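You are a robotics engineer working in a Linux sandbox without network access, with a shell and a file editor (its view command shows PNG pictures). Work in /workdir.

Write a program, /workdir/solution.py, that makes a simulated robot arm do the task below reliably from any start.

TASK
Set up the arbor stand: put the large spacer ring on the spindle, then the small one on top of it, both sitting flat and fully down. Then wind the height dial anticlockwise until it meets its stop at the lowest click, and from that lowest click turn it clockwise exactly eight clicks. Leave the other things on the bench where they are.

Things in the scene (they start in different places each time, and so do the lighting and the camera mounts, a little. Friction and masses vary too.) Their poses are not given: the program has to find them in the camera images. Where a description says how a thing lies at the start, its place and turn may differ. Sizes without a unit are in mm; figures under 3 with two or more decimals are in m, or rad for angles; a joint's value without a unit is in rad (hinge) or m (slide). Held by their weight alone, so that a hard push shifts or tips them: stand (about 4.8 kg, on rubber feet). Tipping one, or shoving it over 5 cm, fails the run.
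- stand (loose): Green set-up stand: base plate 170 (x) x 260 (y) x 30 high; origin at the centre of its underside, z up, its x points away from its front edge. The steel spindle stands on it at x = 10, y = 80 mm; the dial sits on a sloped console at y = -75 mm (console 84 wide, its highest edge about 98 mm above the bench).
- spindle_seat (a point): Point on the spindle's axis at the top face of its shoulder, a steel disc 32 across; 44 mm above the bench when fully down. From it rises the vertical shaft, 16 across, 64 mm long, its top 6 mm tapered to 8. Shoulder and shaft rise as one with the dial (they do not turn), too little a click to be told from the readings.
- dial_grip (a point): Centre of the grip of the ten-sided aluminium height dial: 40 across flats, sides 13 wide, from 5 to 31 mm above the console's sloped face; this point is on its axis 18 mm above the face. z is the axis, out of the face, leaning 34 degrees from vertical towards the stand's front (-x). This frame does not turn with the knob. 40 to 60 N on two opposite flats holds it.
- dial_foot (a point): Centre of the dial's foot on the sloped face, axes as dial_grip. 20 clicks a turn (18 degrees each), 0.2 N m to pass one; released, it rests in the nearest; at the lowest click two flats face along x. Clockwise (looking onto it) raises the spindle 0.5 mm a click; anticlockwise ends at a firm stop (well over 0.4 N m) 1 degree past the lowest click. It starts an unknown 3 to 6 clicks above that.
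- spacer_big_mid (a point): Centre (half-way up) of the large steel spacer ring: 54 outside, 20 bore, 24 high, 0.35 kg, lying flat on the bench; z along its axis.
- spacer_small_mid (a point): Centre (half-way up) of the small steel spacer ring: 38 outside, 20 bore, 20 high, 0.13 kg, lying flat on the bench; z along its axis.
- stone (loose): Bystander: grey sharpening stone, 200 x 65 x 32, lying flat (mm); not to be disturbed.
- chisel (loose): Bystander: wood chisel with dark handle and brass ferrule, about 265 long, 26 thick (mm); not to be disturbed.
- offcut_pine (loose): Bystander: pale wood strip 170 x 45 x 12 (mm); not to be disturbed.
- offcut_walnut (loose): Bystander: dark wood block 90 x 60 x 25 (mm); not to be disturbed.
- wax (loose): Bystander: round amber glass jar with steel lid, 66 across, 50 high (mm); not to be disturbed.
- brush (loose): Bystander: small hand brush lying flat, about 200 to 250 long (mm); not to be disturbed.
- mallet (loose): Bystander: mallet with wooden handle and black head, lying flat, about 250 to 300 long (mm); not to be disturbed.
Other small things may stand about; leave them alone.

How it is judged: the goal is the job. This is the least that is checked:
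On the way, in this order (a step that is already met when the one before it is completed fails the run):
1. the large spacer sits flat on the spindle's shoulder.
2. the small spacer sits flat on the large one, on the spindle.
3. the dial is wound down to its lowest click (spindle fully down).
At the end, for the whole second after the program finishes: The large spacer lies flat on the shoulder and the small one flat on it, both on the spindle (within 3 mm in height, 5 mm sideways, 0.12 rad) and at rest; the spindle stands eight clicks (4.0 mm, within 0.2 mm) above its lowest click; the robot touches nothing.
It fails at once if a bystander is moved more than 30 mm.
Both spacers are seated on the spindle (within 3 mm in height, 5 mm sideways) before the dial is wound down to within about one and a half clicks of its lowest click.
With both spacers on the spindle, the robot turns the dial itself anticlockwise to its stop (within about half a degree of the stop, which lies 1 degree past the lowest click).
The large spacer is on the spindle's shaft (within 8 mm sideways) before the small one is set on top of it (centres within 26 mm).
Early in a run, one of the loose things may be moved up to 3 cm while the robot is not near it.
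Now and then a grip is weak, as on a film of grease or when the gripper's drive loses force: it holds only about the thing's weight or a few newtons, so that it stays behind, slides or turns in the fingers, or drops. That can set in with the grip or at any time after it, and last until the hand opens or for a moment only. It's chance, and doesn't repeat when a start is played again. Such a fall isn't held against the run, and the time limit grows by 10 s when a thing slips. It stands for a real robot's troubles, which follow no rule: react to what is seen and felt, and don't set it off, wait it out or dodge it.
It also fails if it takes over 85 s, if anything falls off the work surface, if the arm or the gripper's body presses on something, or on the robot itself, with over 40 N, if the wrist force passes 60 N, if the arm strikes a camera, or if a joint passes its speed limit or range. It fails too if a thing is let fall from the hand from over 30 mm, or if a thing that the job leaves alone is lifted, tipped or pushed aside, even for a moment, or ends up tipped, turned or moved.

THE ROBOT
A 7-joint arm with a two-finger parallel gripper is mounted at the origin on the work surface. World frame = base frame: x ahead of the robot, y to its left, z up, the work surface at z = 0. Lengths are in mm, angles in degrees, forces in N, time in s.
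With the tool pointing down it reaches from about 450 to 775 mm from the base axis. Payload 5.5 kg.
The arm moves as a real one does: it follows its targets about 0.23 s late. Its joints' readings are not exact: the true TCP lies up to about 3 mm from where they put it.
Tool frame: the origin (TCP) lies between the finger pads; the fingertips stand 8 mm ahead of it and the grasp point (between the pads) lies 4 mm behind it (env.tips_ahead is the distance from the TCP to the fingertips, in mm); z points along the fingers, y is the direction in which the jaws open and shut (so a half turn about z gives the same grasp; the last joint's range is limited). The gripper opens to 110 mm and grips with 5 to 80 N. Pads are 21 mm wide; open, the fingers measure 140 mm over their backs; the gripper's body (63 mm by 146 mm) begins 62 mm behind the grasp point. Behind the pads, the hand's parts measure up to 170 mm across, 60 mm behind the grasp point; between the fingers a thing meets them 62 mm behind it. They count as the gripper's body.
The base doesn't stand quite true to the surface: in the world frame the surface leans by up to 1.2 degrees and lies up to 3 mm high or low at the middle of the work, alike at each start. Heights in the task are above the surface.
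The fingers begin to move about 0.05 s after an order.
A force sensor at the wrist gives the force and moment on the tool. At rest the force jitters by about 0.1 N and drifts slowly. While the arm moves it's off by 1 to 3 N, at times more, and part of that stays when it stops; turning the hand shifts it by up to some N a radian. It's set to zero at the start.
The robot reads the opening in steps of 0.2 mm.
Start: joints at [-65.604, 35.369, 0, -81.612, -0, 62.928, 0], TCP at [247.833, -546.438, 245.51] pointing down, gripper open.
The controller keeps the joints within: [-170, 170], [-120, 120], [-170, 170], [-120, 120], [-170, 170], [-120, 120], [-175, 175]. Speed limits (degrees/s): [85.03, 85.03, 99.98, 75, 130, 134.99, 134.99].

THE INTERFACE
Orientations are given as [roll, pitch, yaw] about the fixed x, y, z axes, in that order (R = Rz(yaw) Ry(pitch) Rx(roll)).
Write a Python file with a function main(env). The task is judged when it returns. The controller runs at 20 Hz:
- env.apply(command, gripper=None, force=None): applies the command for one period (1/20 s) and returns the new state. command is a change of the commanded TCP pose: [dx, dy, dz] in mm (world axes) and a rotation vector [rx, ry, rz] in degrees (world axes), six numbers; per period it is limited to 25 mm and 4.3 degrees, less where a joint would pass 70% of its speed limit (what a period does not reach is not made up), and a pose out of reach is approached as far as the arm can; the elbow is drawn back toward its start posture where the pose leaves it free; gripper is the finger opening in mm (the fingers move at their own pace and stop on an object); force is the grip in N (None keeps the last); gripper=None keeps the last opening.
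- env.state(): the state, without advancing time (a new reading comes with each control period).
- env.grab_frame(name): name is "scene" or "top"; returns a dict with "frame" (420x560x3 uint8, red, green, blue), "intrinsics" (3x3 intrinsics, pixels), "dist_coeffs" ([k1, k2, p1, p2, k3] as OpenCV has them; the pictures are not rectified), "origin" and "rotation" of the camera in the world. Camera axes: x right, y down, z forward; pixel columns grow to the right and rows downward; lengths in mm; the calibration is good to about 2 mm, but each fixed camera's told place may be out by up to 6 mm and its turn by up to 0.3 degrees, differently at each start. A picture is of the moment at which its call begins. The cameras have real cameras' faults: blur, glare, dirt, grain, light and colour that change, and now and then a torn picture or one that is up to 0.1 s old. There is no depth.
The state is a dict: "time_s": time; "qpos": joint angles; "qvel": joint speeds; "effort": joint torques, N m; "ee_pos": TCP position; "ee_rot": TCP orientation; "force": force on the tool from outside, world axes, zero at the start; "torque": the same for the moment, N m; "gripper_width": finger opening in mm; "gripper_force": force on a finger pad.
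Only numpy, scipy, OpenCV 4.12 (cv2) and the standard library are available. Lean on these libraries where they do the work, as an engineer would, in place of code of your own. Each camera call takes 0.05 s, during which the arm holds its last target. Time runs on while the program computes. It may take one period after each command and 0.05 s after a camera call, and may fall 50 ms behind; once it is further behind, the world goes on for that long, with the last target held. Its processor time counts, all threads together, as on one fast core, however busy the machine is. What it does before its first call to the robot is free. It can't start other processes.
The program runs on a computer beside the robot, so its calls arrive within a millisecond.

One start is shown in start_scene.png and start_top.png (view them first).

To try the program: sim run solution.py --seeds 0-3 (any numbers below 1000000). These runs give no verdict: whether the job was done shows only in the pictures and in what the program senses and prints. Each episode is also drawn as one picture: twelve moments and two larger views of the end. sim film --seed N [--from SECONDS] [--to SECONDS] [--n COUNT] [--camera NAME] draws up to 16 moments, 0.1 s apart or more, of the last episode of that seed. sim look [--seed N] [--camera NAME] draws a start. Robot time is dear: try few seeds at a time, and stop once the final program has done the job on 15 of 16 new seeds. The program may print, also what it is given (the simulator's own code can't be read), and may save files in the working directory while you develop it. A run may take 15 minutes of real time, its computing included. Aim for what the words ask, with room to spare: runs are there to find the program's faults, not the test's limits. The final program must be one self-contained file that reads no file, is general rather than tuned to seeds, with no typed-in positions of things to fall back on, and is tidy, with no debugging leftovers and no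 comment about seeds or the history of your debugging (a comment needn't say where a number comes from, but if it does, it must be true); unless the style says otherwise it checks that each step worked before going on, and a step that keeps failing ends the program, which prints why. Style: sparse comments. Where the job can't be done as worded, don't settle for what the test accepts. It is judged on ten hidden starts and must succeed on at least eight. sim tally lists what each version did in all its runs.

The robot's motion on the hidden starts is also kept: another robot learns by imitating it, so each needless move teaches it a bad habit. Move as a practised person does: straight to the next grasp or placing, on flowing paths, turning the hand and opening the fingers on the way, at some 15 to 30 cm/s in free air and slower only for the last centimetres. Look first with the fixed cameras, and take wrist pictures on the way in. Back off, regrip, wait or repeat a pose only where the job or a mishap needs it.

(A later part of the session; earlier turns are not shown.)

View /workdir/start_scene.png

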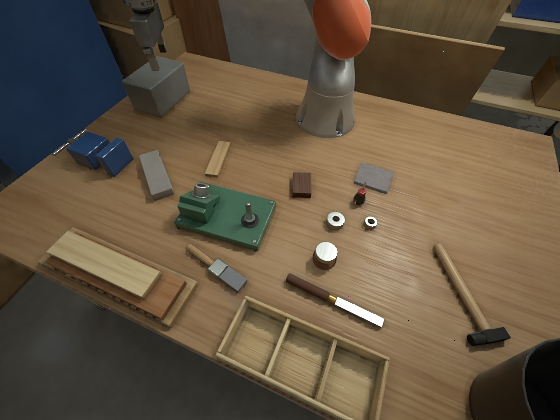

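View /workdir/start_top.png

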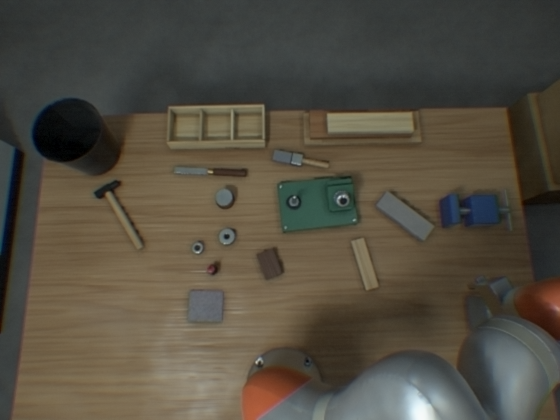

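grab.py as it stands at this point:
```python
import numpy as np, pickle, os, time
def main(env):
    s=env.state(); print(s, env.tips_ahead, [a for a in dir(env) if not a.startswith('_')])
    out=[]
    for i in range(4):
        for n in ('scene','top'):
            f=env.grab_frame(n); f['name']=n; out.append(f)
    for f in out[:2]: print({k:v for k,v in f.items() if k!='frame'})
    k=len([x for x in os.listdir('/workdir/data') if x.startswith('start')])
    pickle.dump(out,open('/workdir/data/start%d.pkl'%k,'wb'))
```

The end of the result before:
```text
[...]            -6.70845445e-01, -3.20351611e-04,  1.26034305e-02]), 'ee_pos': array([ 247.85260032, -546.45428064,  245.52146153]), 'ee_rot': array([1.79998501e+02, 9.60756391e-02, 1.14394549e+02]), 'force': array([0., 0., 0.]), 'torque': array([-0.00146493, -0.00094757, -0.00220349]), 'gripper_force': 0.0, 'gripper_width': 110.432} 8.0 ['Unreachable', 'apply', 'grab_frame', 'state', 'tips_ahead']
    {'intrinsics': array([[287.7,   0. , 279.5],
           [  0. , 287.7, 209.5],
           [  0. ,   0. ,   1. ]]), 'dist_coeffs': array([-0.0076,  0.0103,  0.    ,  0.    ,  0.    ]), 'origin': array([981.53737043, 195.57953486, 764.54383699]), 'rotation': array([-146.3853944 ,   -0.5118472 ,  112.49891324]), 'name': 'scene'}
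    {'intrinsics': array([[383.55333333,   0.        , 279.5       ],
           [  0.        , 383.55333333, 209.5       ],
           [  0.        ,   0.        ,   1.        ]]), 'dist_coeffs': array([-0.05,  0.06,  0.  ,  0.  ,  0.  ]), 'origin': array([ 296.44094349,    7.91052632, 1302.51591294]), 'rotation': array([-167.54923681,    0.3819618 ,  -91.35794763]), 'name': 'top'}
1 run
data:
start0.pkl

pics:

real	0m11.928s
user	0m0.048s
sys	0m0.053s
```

```bash
cd /workdir; time sim run grab.py --seeds 1-7 | grep -v qpos | grep -E "seed|origin" | sed 's/.*origin/origin/'; ls pics data; cat > v.py <<'E'
import pickle,cv2,numpy as np
for cam,nm in ((0,'scene'),(1,'top')):
    ims=[pickle.load(open(f'data/start{k}.pkl','rb'))[cam]['frame'] for k in range(8)]
    im=np.vstack([np.hstack(ims[i:i+3]+[ims[0]*0]*(3-len(ims[i:i+3]))) for i in (0,3,6)])
    cv2.imwrite(f'all_{nm}.png',im[...,::-1])
E
python3 v.py
```

View /workdir/all_scene.png

View /workdir/all_top.png

```text
seed 1: ran (1.7 s)
origin': array([984.5326016 , 174.33034805, 726.09307819]), 'rotation': array([-145.63933764,   -0.48857879,  108.70553961]), 'name': 'scene'}
origin': array([ 278.82440433,   18.39294723, 1323.52815343]), 'rotation': array([-167.15501995,    0.80945303,  -92.18249394]), 'name': 'top'}
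seed 2: ran (1.7 s)
origin': array([1000.92011896,  201.79715205,  750.4412355 ]), 'rotation': array([-145.40657045,    0.58993257,  112.90826185]), 'name': 'scene'}
origin': array([ 290.22555702,   35.32522218, 1328.97012277]), 'rotation': array([-1.67307570e+02,  1.33039980e-01, -9.53487169e+01]), 'name': 'top'}
seed 3: ran (1.7 s)
origin': array([1000.13743714,  186.3511068 ,  751.64586349]), 'rotation': array([-145.83637364,    0.19591835,  111.57903443]), 'name': 'scene'}
origin': array([ 303.25050227,   18.52307713, 1329.87691931]), 'rotation': array([-168.94153859,    0.51270213,  -88.67843011]), 'name': 'top'}
seed 4: ran (1.7 s)
origin': array([997.71041546, 211.43532728, 751.38093087]), 'rotation': array([-1.44181708e+02,  1.33842070e-01,  1.10358223e+02]), 'name': 'scene'}
origin': array([ 279.86280329,    5.275633  , 1326.86634843]), 'rotation': array([-1.67056662e+02,  1.68491191e-03, -8.53903148e+01]), 'name': 'top'}
seed 5: ran (1.7 s)
origin': array([987.94329737, 183.43525383, 750.39881999]), 'rotation': array([-146.28887379,   -0.82136768,  113.19992348]), 'name': 'scene'}
origin': array([ 288.82438007,   30.27412037, 1314.69311249]), 'rotation': array([-167.73026946,    0.44354516,  -95.63833201]), 'name': 'top'}
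seed 6: ran (1.7 s)
origin': array([983.23908944, 189.81295933, 757.06902149]), 'rotation': array([-146.45829246,   -0.18022807,  110.31228823]), 'name': 'scene'}
origin': array([ 315.97826165,    4.26592782, 1317.13328602]), 'rotation': array([-1.68373437e+02,  1.51826713e-02, -8.92807743e+01]), 'name': 'top'}
seed 7: ran (1.7 s)
origin': array([975.99170447, 178.56580251, 725.4051885 ]), 'rotation': array([-145.76894038,    0.66967966,  111.14964332]), 'name': 'scene'}
origin': array([ 275.70481352,    9.03447061, 1307.4875452 ]), 'rotation': array([-166.8128374 ,   -0.19400738,  -84.21952177]), 'name': 'top'}
data:
start0.pkl
start1.pkl
start2.pkl
start3.pkl
start4.pkl
start5.pkl
start6.pkl
start7.pkl

pics:

real	0m25.126s
user	0m0.028s
sys	0m0.046s
```

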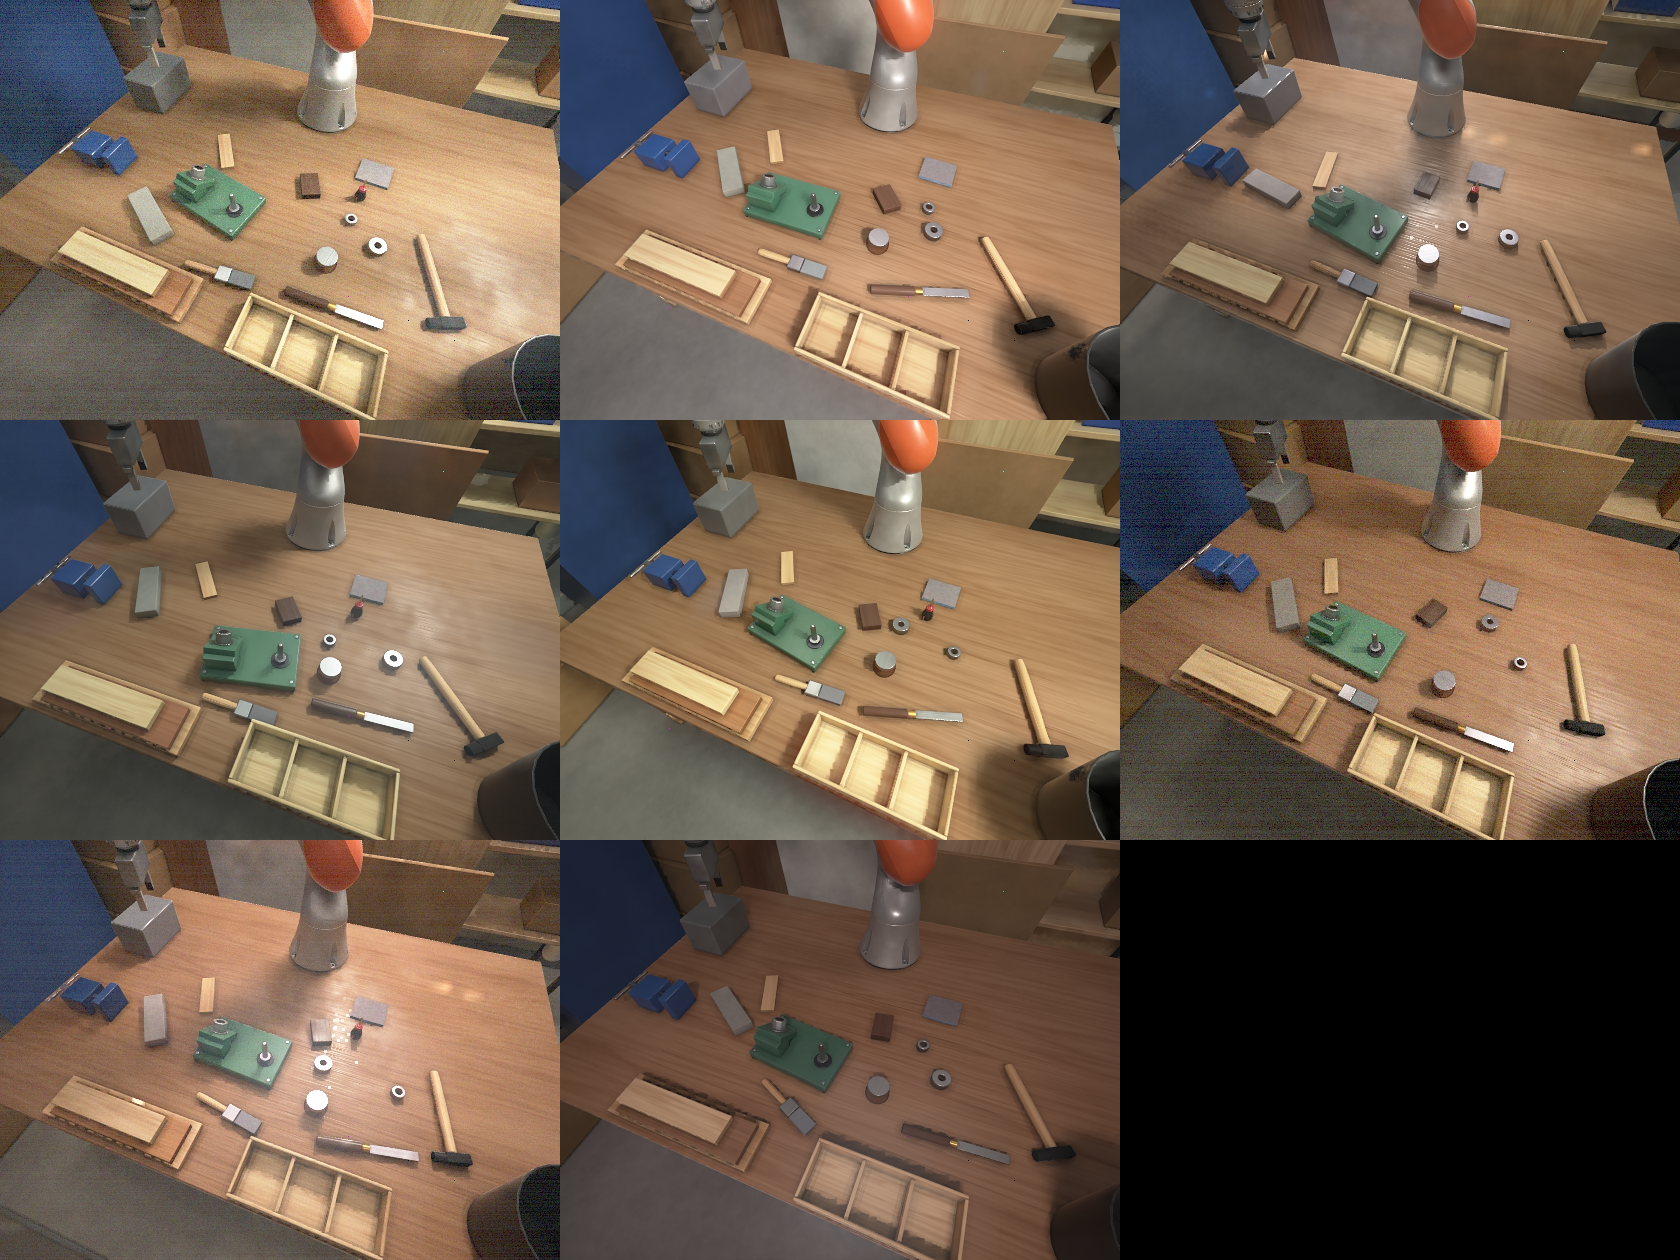

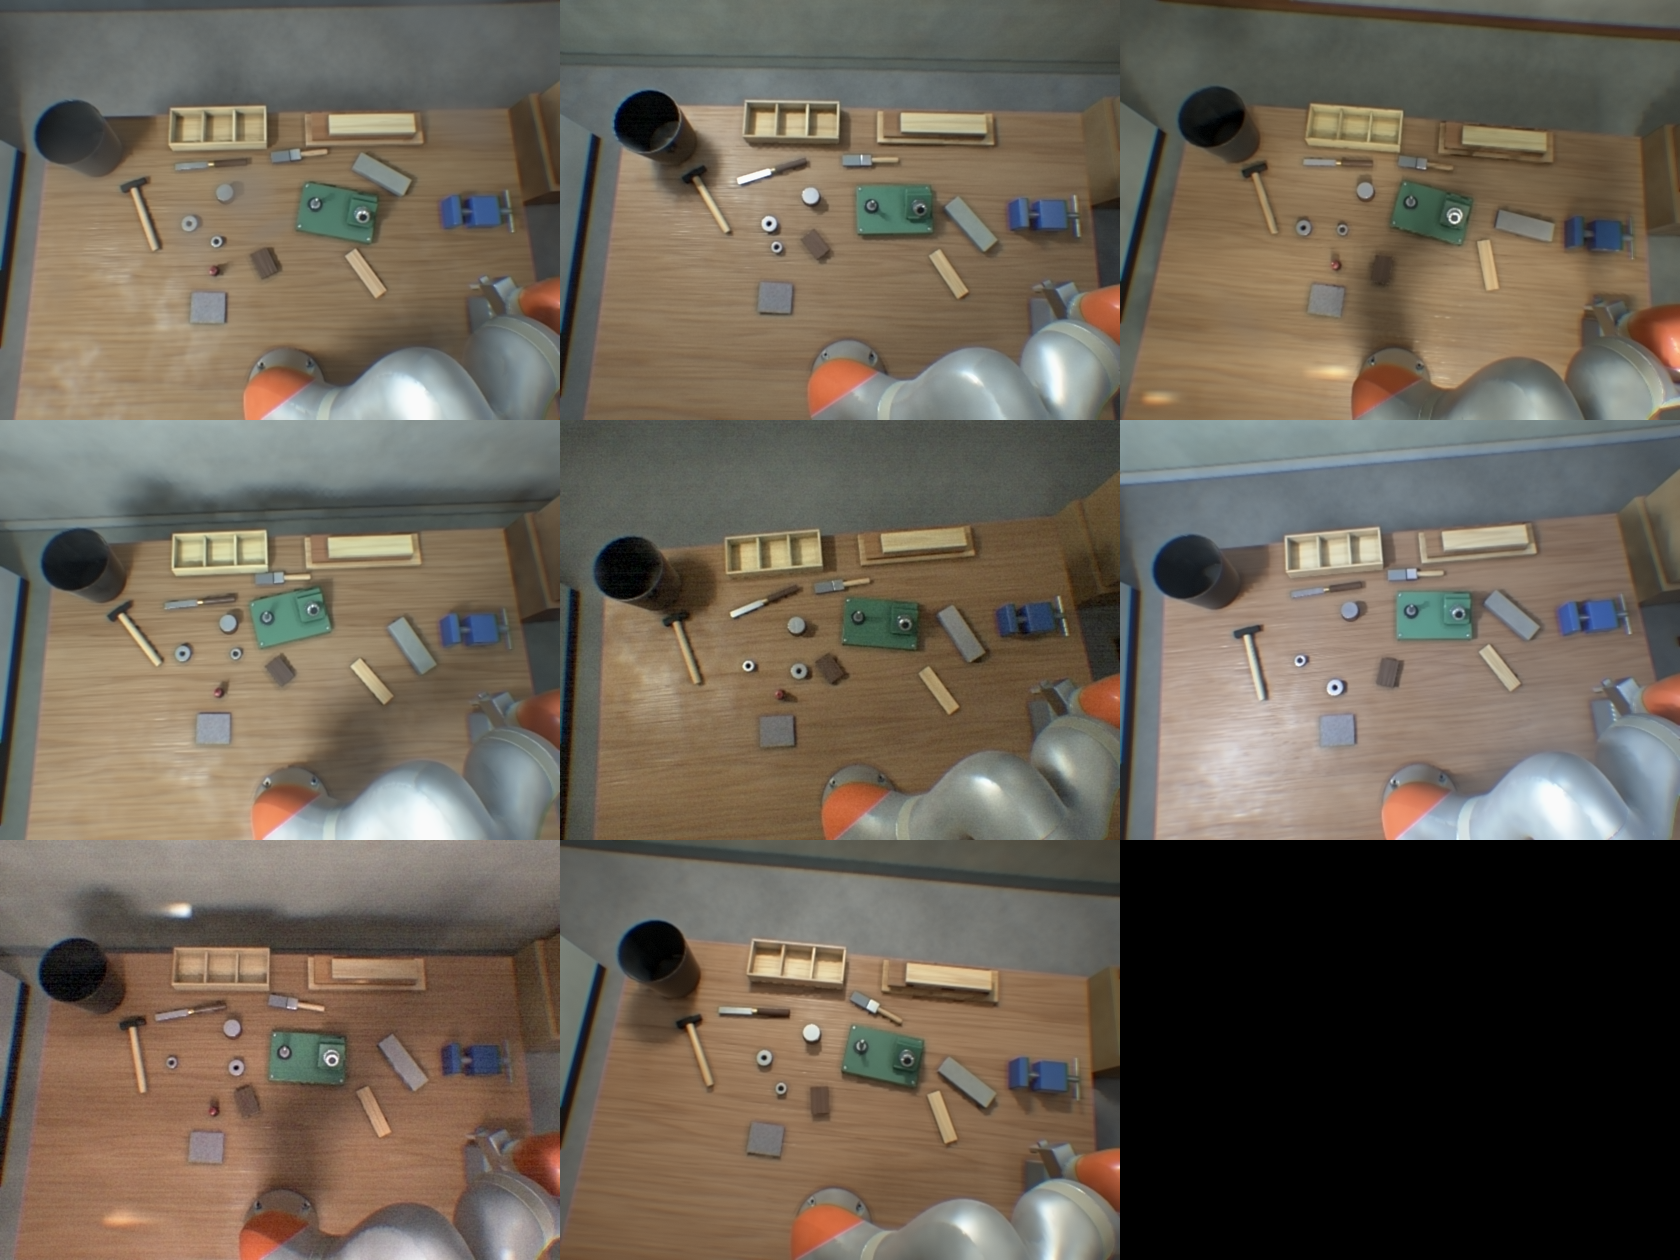

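```bash
cd /workdir; cat > lib.py <<'E'
import pickle,cv2,numpy as np
from scipy.spatial.transform import Rotation as Rot
class Cam:
    def __init__(s,f,img=None):
        s.K=f['intrinsics'];s.D=f['dist_coeffs'];s.o=np.array(f['origin']);s.R=Rot.from_euler('xyz',f['rotation'],degrees=True).as_matrix()
        s.img=f['frame'].astype(np.float32) if img is None else img
    def proj(s,P):
        q=(P-s.o)@s.R; xy=q[...,:2]/q[...,2:]; r2=(xy**2).sum(-1,keepdims=True)
        return xy*(1+s.D[0]*r2+s.D[1]*r2**2)*s.K[0,0]+s.K[:2,2]
    def ortho(s,x0,x1,y0,y1,z,res,interp=cv2.INTER_CUBIC):
        X,Y=np.meshgrid(np.arange(x1,x0,-res),np.arange(y1,y0,-res),indexing='ij')
        uv=s.proj(np.dstack([X,Y,X*0+z])).astype(np.float32)
        return cv2.remap(s.img,uv[...,0],uv[...,1],interp)
def load(k):
    F=pickle.load(open(f'data/start{k}.pkl','rb'))
    return [Cam(F[c],np.mean([f['frame'] for f in F[c::2]],0).astype(np.float32)) for c in (0,1)]
def save(n,im): cv2.imwrite(n,np.clip(im,0,255).astype(np.uint8)[...,::-1])
E
cat > v.py <<'E'
from lib import *
rows=[]
for k in (0,2,4,7):
    rows.append(np.hstack([c.ortho(350,770,-350,450,30,1) for c in load(k)]))
save('o.png',np.vstack(rows))
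rows=[]
for k in (0,1,3,7):
    s,t=load(k)
    rows.append(np.hstack([cv2.resize(s.img[160:280,160:410],None,fx=4,fy=4,interpolation=cv2.INTER_CUBIC),cv2.resize(t.img[160:280,170:390],None,fx=4,fy=4,interpolation=cv2.INTER_CUBIC)]))
save('z.png',np.vstack(rows))
E
python3 v.py
```

View /workdir/o.png

View /workdir/z.png

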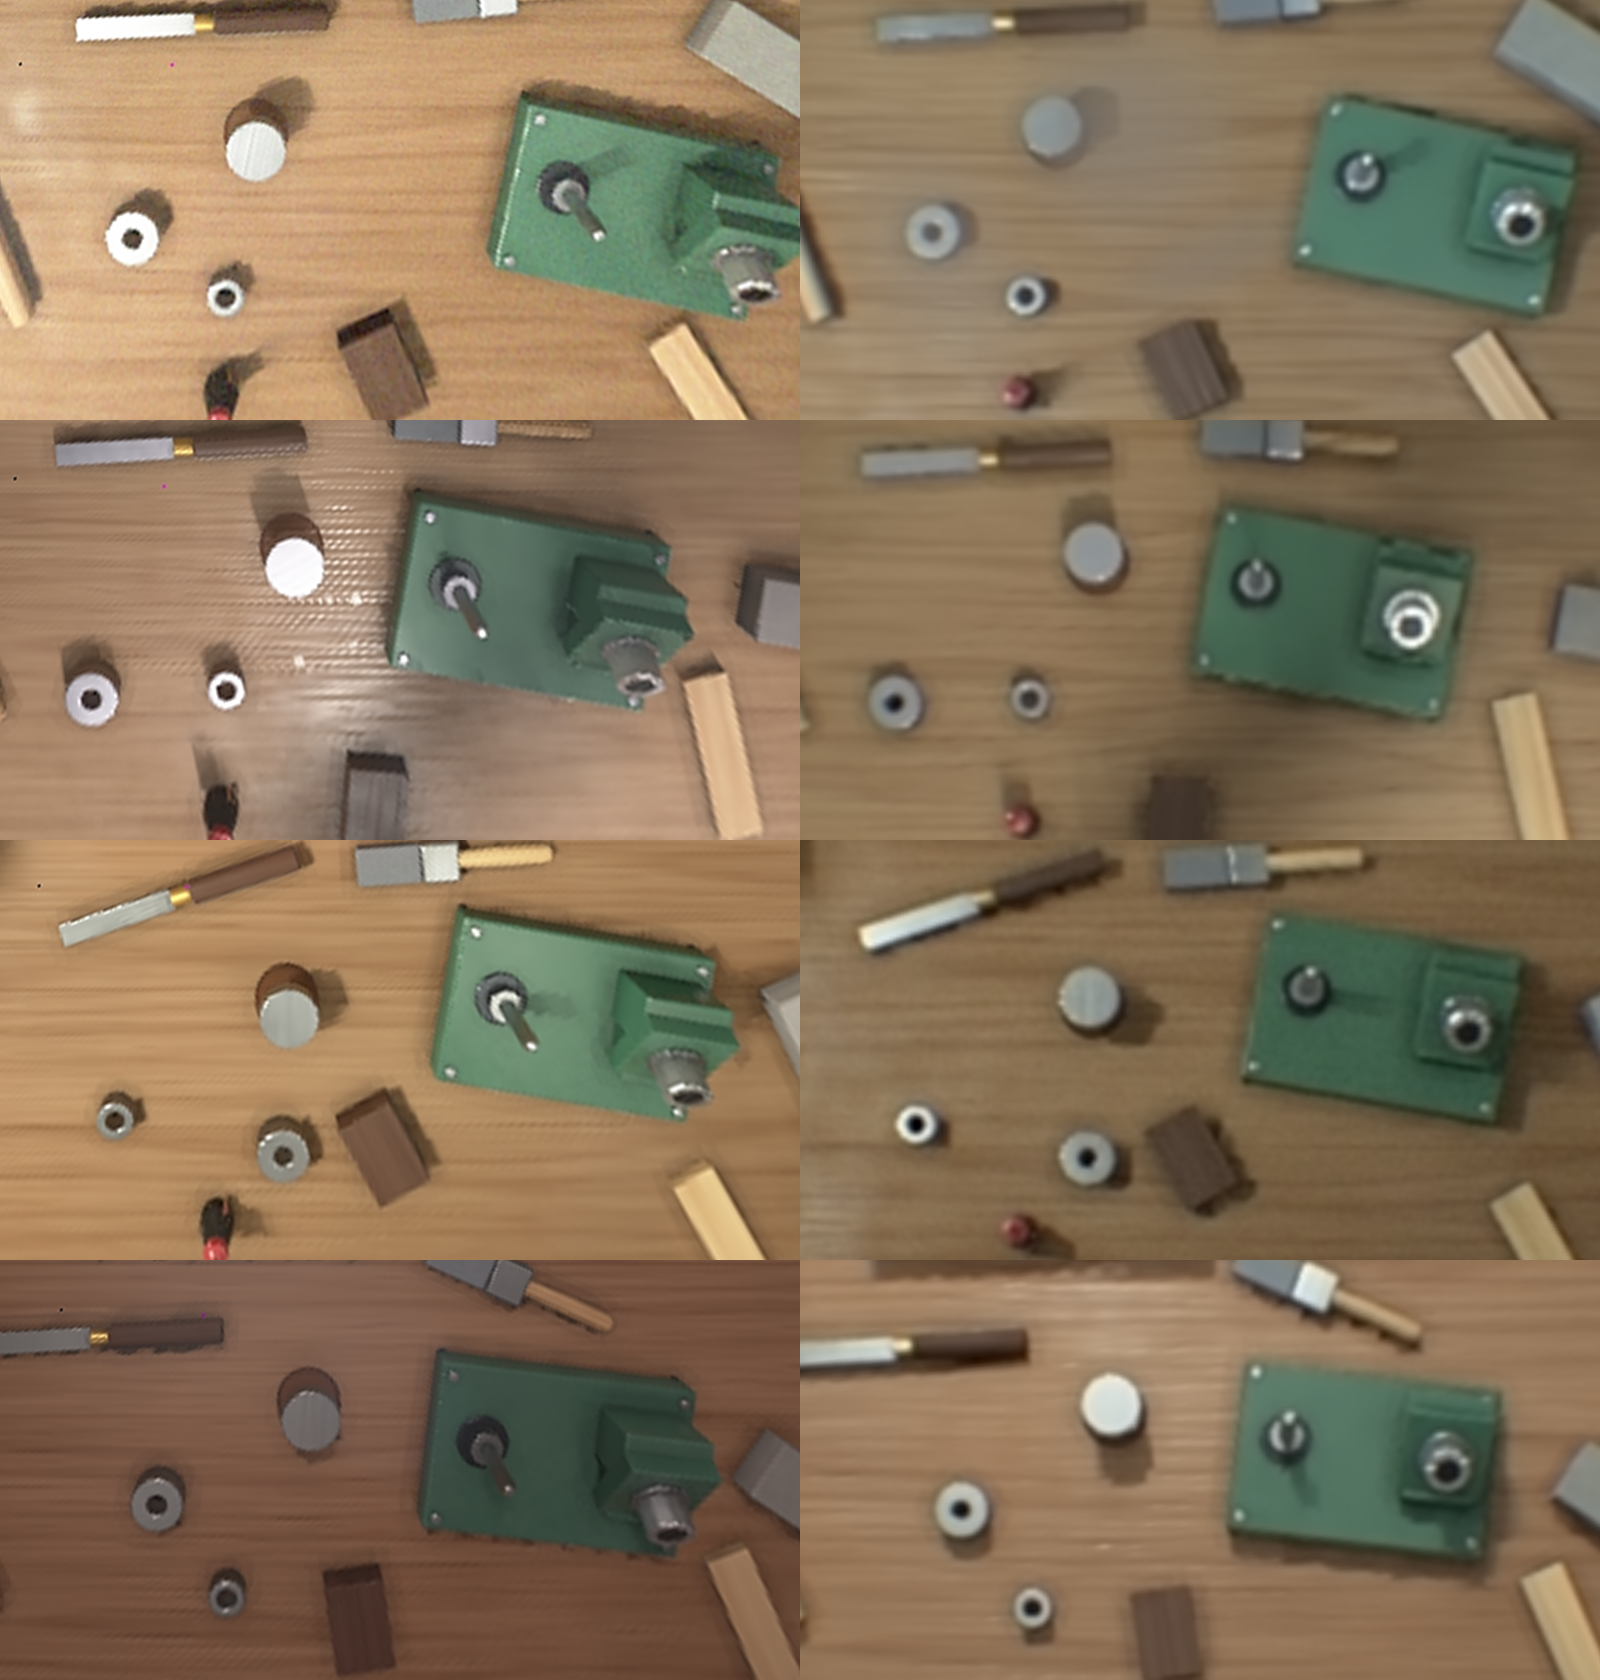

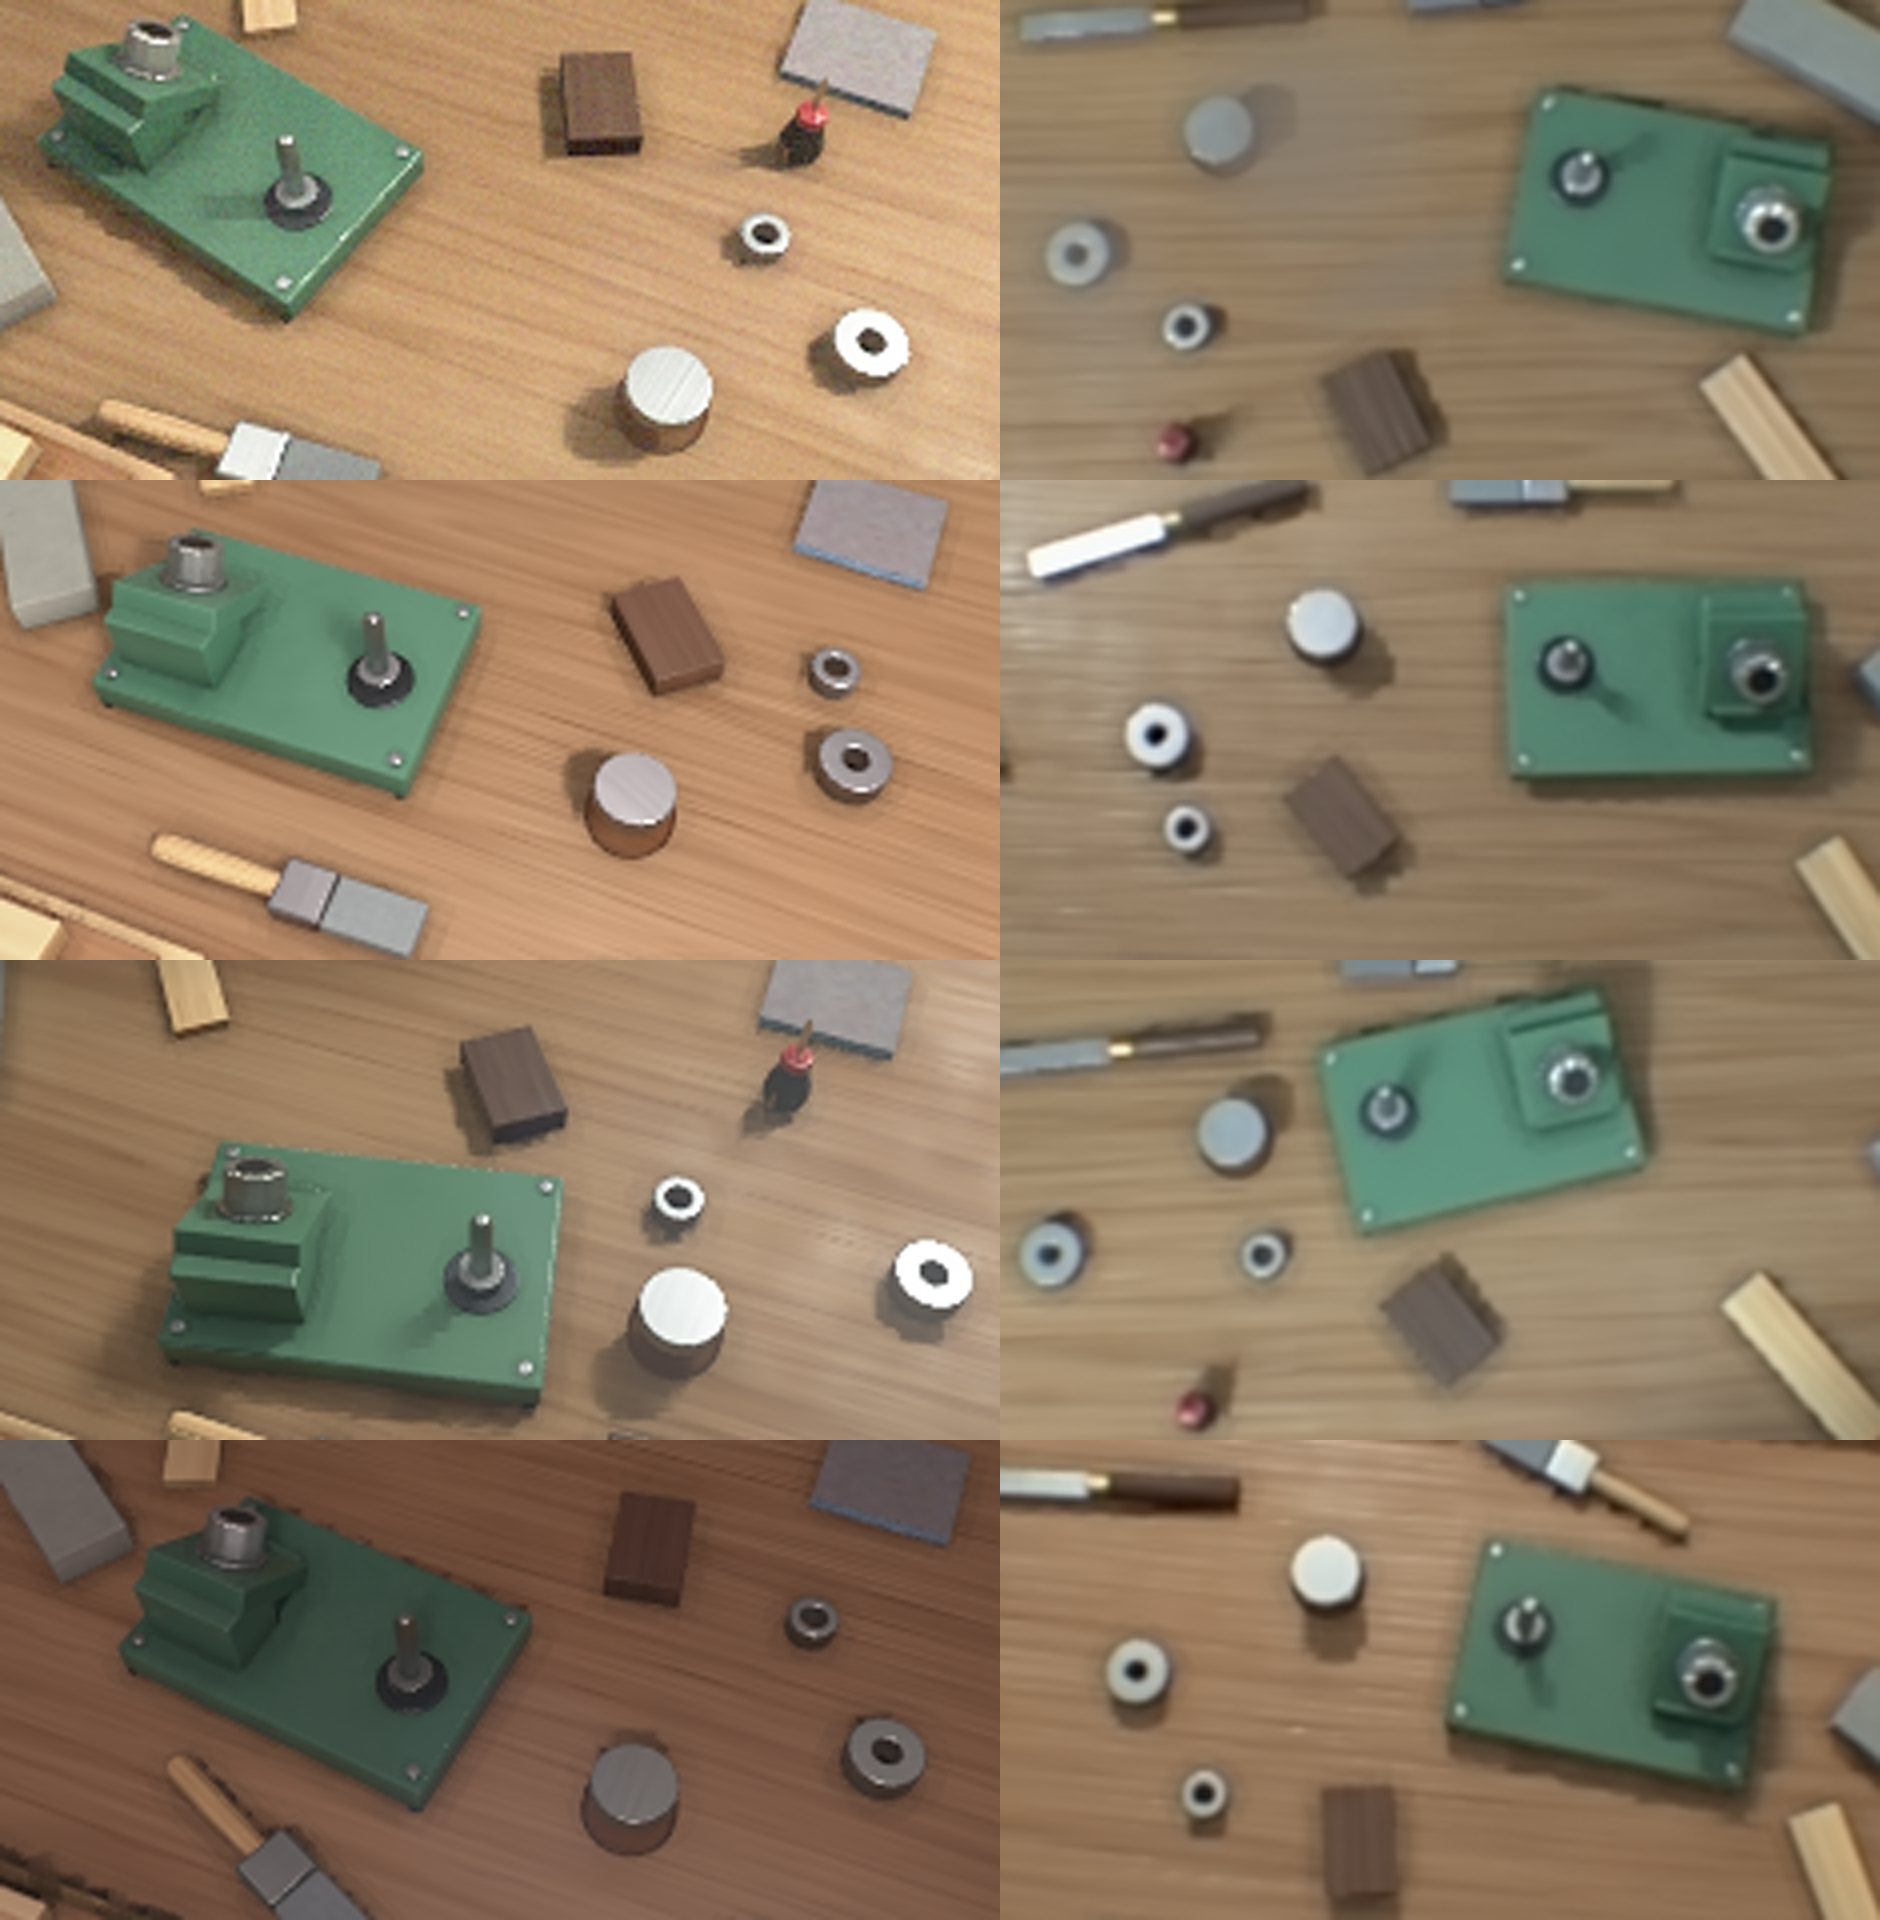

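```bash
cd /workdir; cat > v.py <<'E'
from lib import *
from scipy.optimize import least_squares
rows=[];DATA=[]
for k in range(8):
    cams=load(k); t=cams[1]
    o=t.ortho(300,900,-500,500,30,2)
    g=((o[...,1]-o[...,0])/(o.sum(-1)+30)>0.04)&(o[...,1]>o[...,2])
    n,l,st,_=cv2.connectedComponentsWithStats(g.astype(np.uint8)); i=1+st[1:,4].argmax()
    p=np.argwhere(l==i); P=np.c_[900-2*p[:,0],500-2*p[:,1]].astype(np.float32)
    c,(w,h),a=cv2.minAreaRect(P)
    if w>h: a+=90;w,h=h,w
    a=(a+90)%180-90
    print(k,np.round(c),round(w),round(h),round(a,1))
    R=Rot.from_euler('z',a,degrees=True).as_matrix()
    row=[]
    for cam in cams:
        X,Y=np.meshgrid(np.arange(110,-130,-.5),np.arange(150,-170,-.5),indexing='ij')
        uv=cam.proj(np.dstack([X,Y,X*0+31])@R.T+[*c,0]).astype(np.float32)
        row.append(cv2.remap(cam.img,uv[...,0],uv[...,1],cv2.INTER_CUBIC))
    rows.append(np.hstack(row))
save('o.png',cv2.resize(np.hstack([np.vstack(rows[:4]),np.vstack(rows[4:])]),None,fx=.75,fy=.75,interpolation=cv2.INTER_AREA))
E
python3 v.py
```

View /workdir/o.png

```text
0 [ 565. -187.] 175 261 -12.2
1 [ 562. -154.] 173 263 2.0
2 [579. -81.] 170 256 -10.5
3 [622. -12.] 177 262 11.1
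4 [ 592. -133.] 170 258 -10.5
5 [ 609. -111.] 174 262 -5.7
6 [556. -86.] 162 249 -2.7
7 [ 569. -115.] 166 254 -6.7
```

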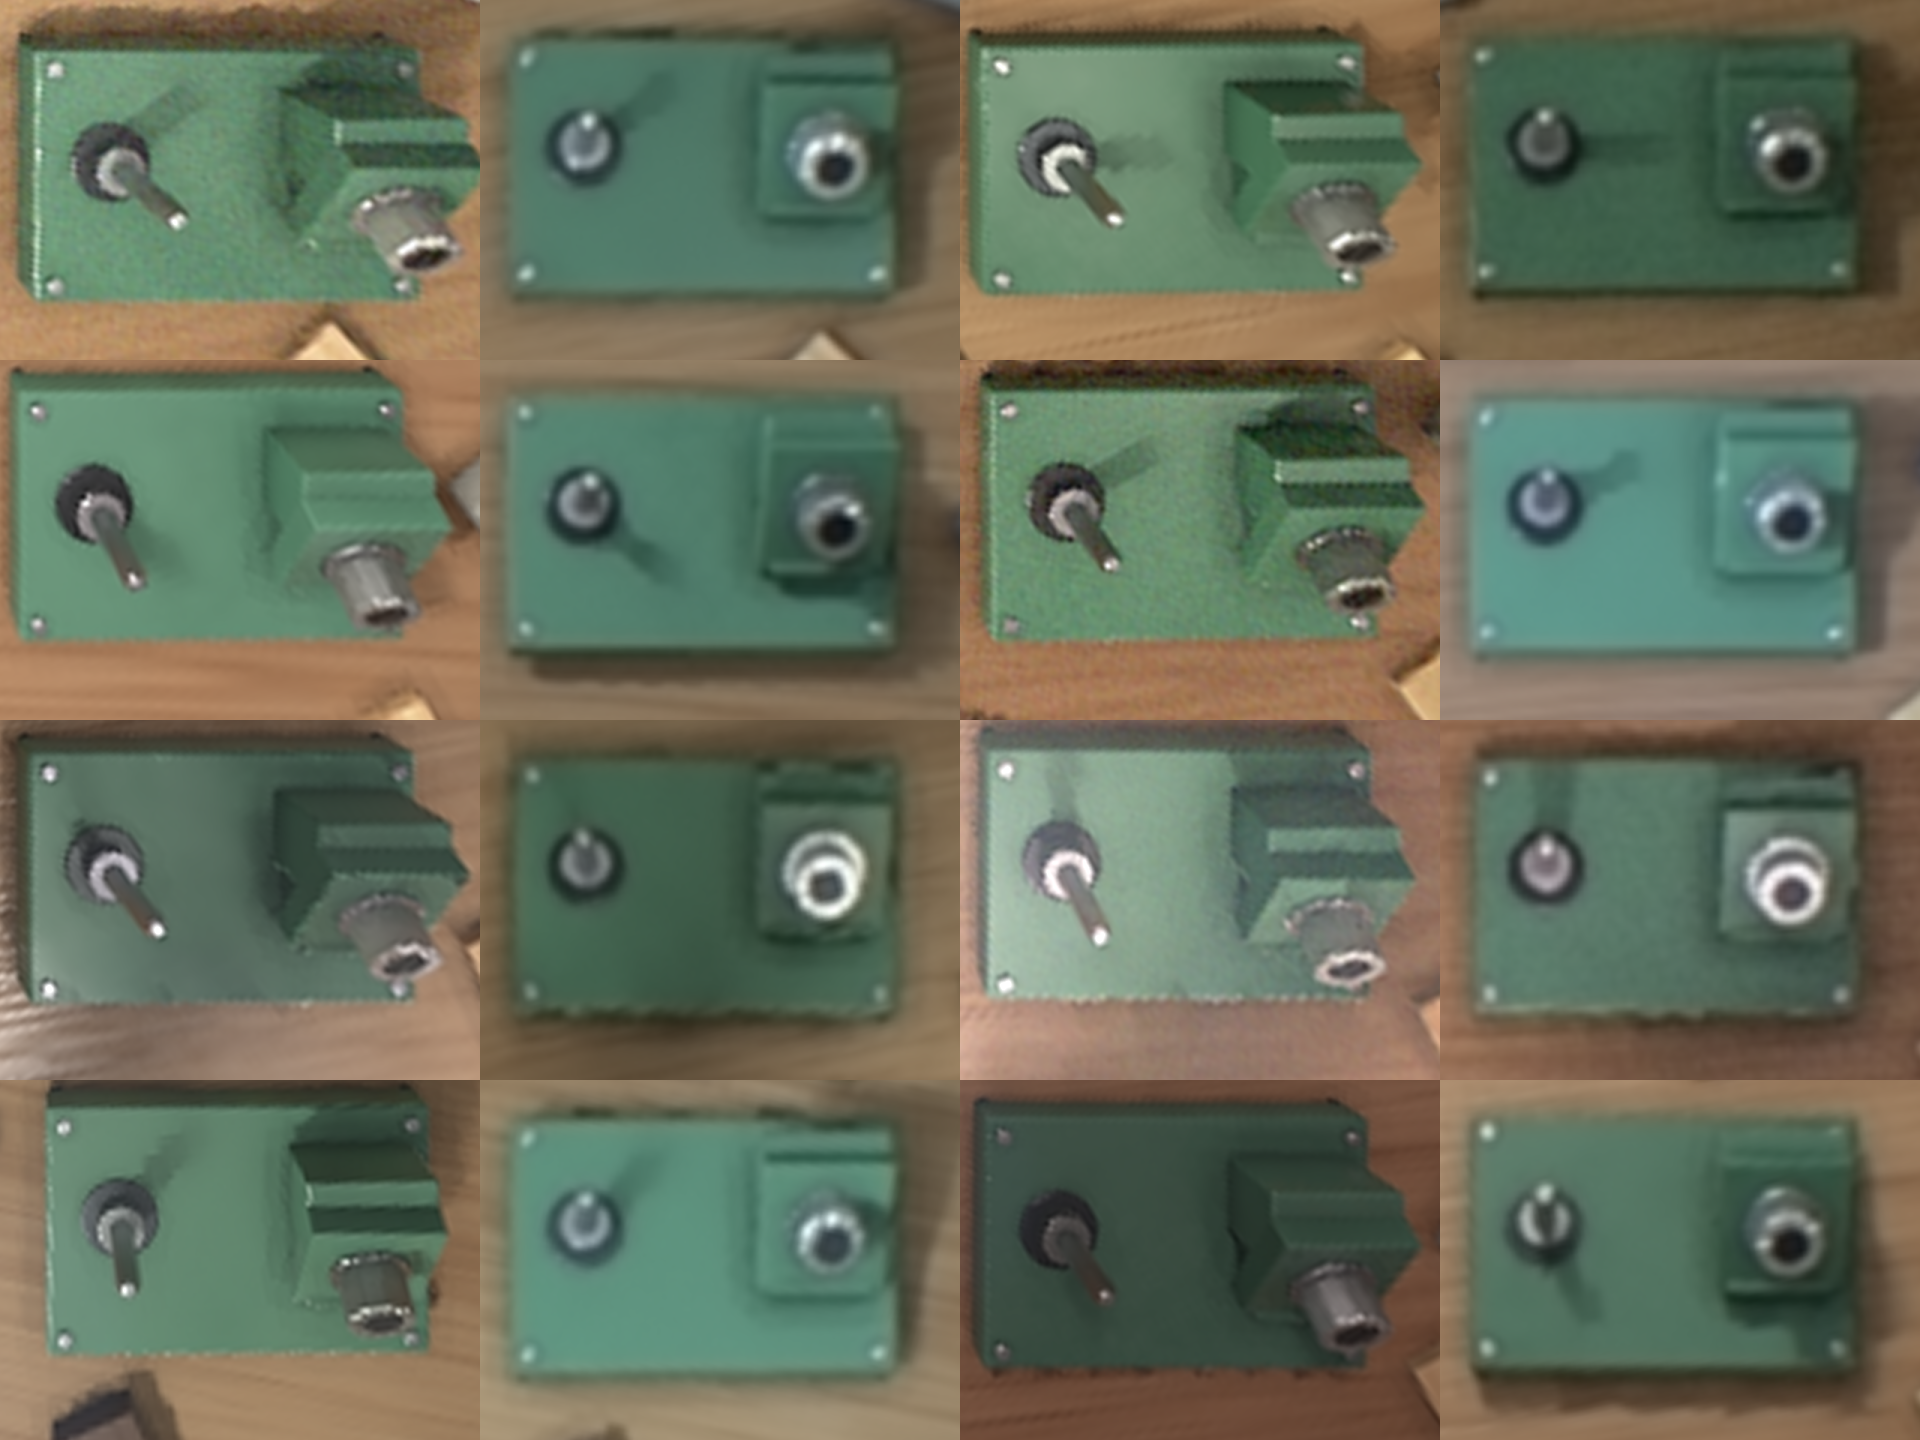

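```bash
cd /workdir; cat > ex1.py <<'E'
import numpy as np, pickle
from scipy.spatial.transform import Rotation as Rot
def main(env):
    s=env.state(); P=s['ee_pos'].copy(); R=Rot.from_euler('xyz',s['ee_rot'],degrees=True)
    log=[];fr=[]
    def step(p,r,g=None,f=None):
        nonlocal P,R,s
        s=env.apply([*(p-P),*(r*R.inv()).as_rotvec(degrees=True)],g,f); P=p.copy();R=r
        log.append(dict(s,cmd=P.copy(),cmdr=R.as_euler('xyz',degrees=True)))
    def go(p,yaw,T,g=None):
        p0=P.copy();r0=R;d=(Rot.from_euler('xyz',[180,0,yaw],degrees=True)*r0.inv()).as_rotvec()
        n=int(T*20)
        for i in range(1,n+1):
            u=i/n;u=u*u*(3-2*u)
            step(p0+(np.array(p)-p0)*u,Rot.from_rotvec(d*u)*r0,g)
    def hold(n):
        for i in range(n): step(P,R)
    def snap():
        hold(12)
        fr.append((s,[env.grab_frame(n) for n in ('scene','top','scene','top')]))
    def touch():
        hold(10);f0=s['force'].copy()
        while s['force'][2]-f0[2]<3 and P[2]>-15: step(P-[0,0,.4],R)
        hold(10); print('touch',s['ee_pos'],P,s['force']-f0)
    snap()
    go([470,-380,200],150,2,80);snap()
    go([560,0,200],180,2.5);snap()
    go([540,300,120],180,2);snap()
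    go([540,300,70],180,1);snap()
    go([540,300,70],135,1.5);snap()
    go([540,300,70],225,2.5);snap()
    go([520,400,70],180,1.5,0);go([520,400,22],180,1);touch()
    go([520,400,130],180,1);go([650,50,130],180,2);go([650,50,22],180,1);touch()
    go([650,50,130],180,1);go([450,-60,130],180,2);go([450,-60,22],180,1);touch()
    go([450,-60,130],180,1)
    pickle.dump((log,fr),open('/workdir/data/ex1.pkl','wb'))
E
sim run ex1.py --seeds 0; cat > v.py <<'E'
from lib import *
log,fr=pickle.load(open('data/ex1.pkl','rb'))
rows=[]
for s,F in fr:
    row=[]
    for c in (0,1):
        cam=Cam(F[c],(F[c]['frame'].astype(np.float32)+F[c+2]['frame'])/2)
        u=cam.proj(s['ee_pos']+[0,0,40]); im=cv2.getRectSubPix(cam.img.astype(np.uint8),(110,110),tuple(u))
        im=cv2.resize(im,None,fx=4,fy=4,interpolation=cv2.INTER_CUBIC)
        t=(cam.proj(s['ee_pos'])-u)*4+219.5
        cv2.circle(im,tuple(np.round(t).astype(int)),2,(255,0,255),-1)
        row.append(im)
    rows.append(np.hstack(row))
rows.append(rows[0]*0)
save('o.png',np.hstack([np.vstack(rows[:4]),np.vstack(rows[4:])]))
E
python3 v.py
```

View /workdir/o.png

```text
seed 0: stopped at 37.07 s: the force at the wrist passed 60 N (37.07 s)
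  peaks (forces smoothed over 0.04 s; joint_speed as a share of its limit): {'wrist_N': 62.46, 'joint_speed': 0.38}
  printed:
    touch [520.01148957 400.03780575   6.30732087] [520.  400.    4.8] [-16.82633083 -13.09947861  54.91805585]
    touch [650.05528178  49.99604703   5.4960948 ] [650.  50.   4.] [-21.21586827  -1.89478286  55.5829022 ]
seed 0 drawn, picture: /workdir/pics/film_9_0.png
1 run
Traceback (most recent call last):
  File "/workdir/v.py", line 2, in <module>
    log,fr=pickle.load(open('data/ex1.pkl','rb'))
                       ~~~~^^^^^^^^^^^^^^^^^^^^^
FileNotFoundError: [Errno 2] No such file or directory: 'data/ex1.pkl'
```

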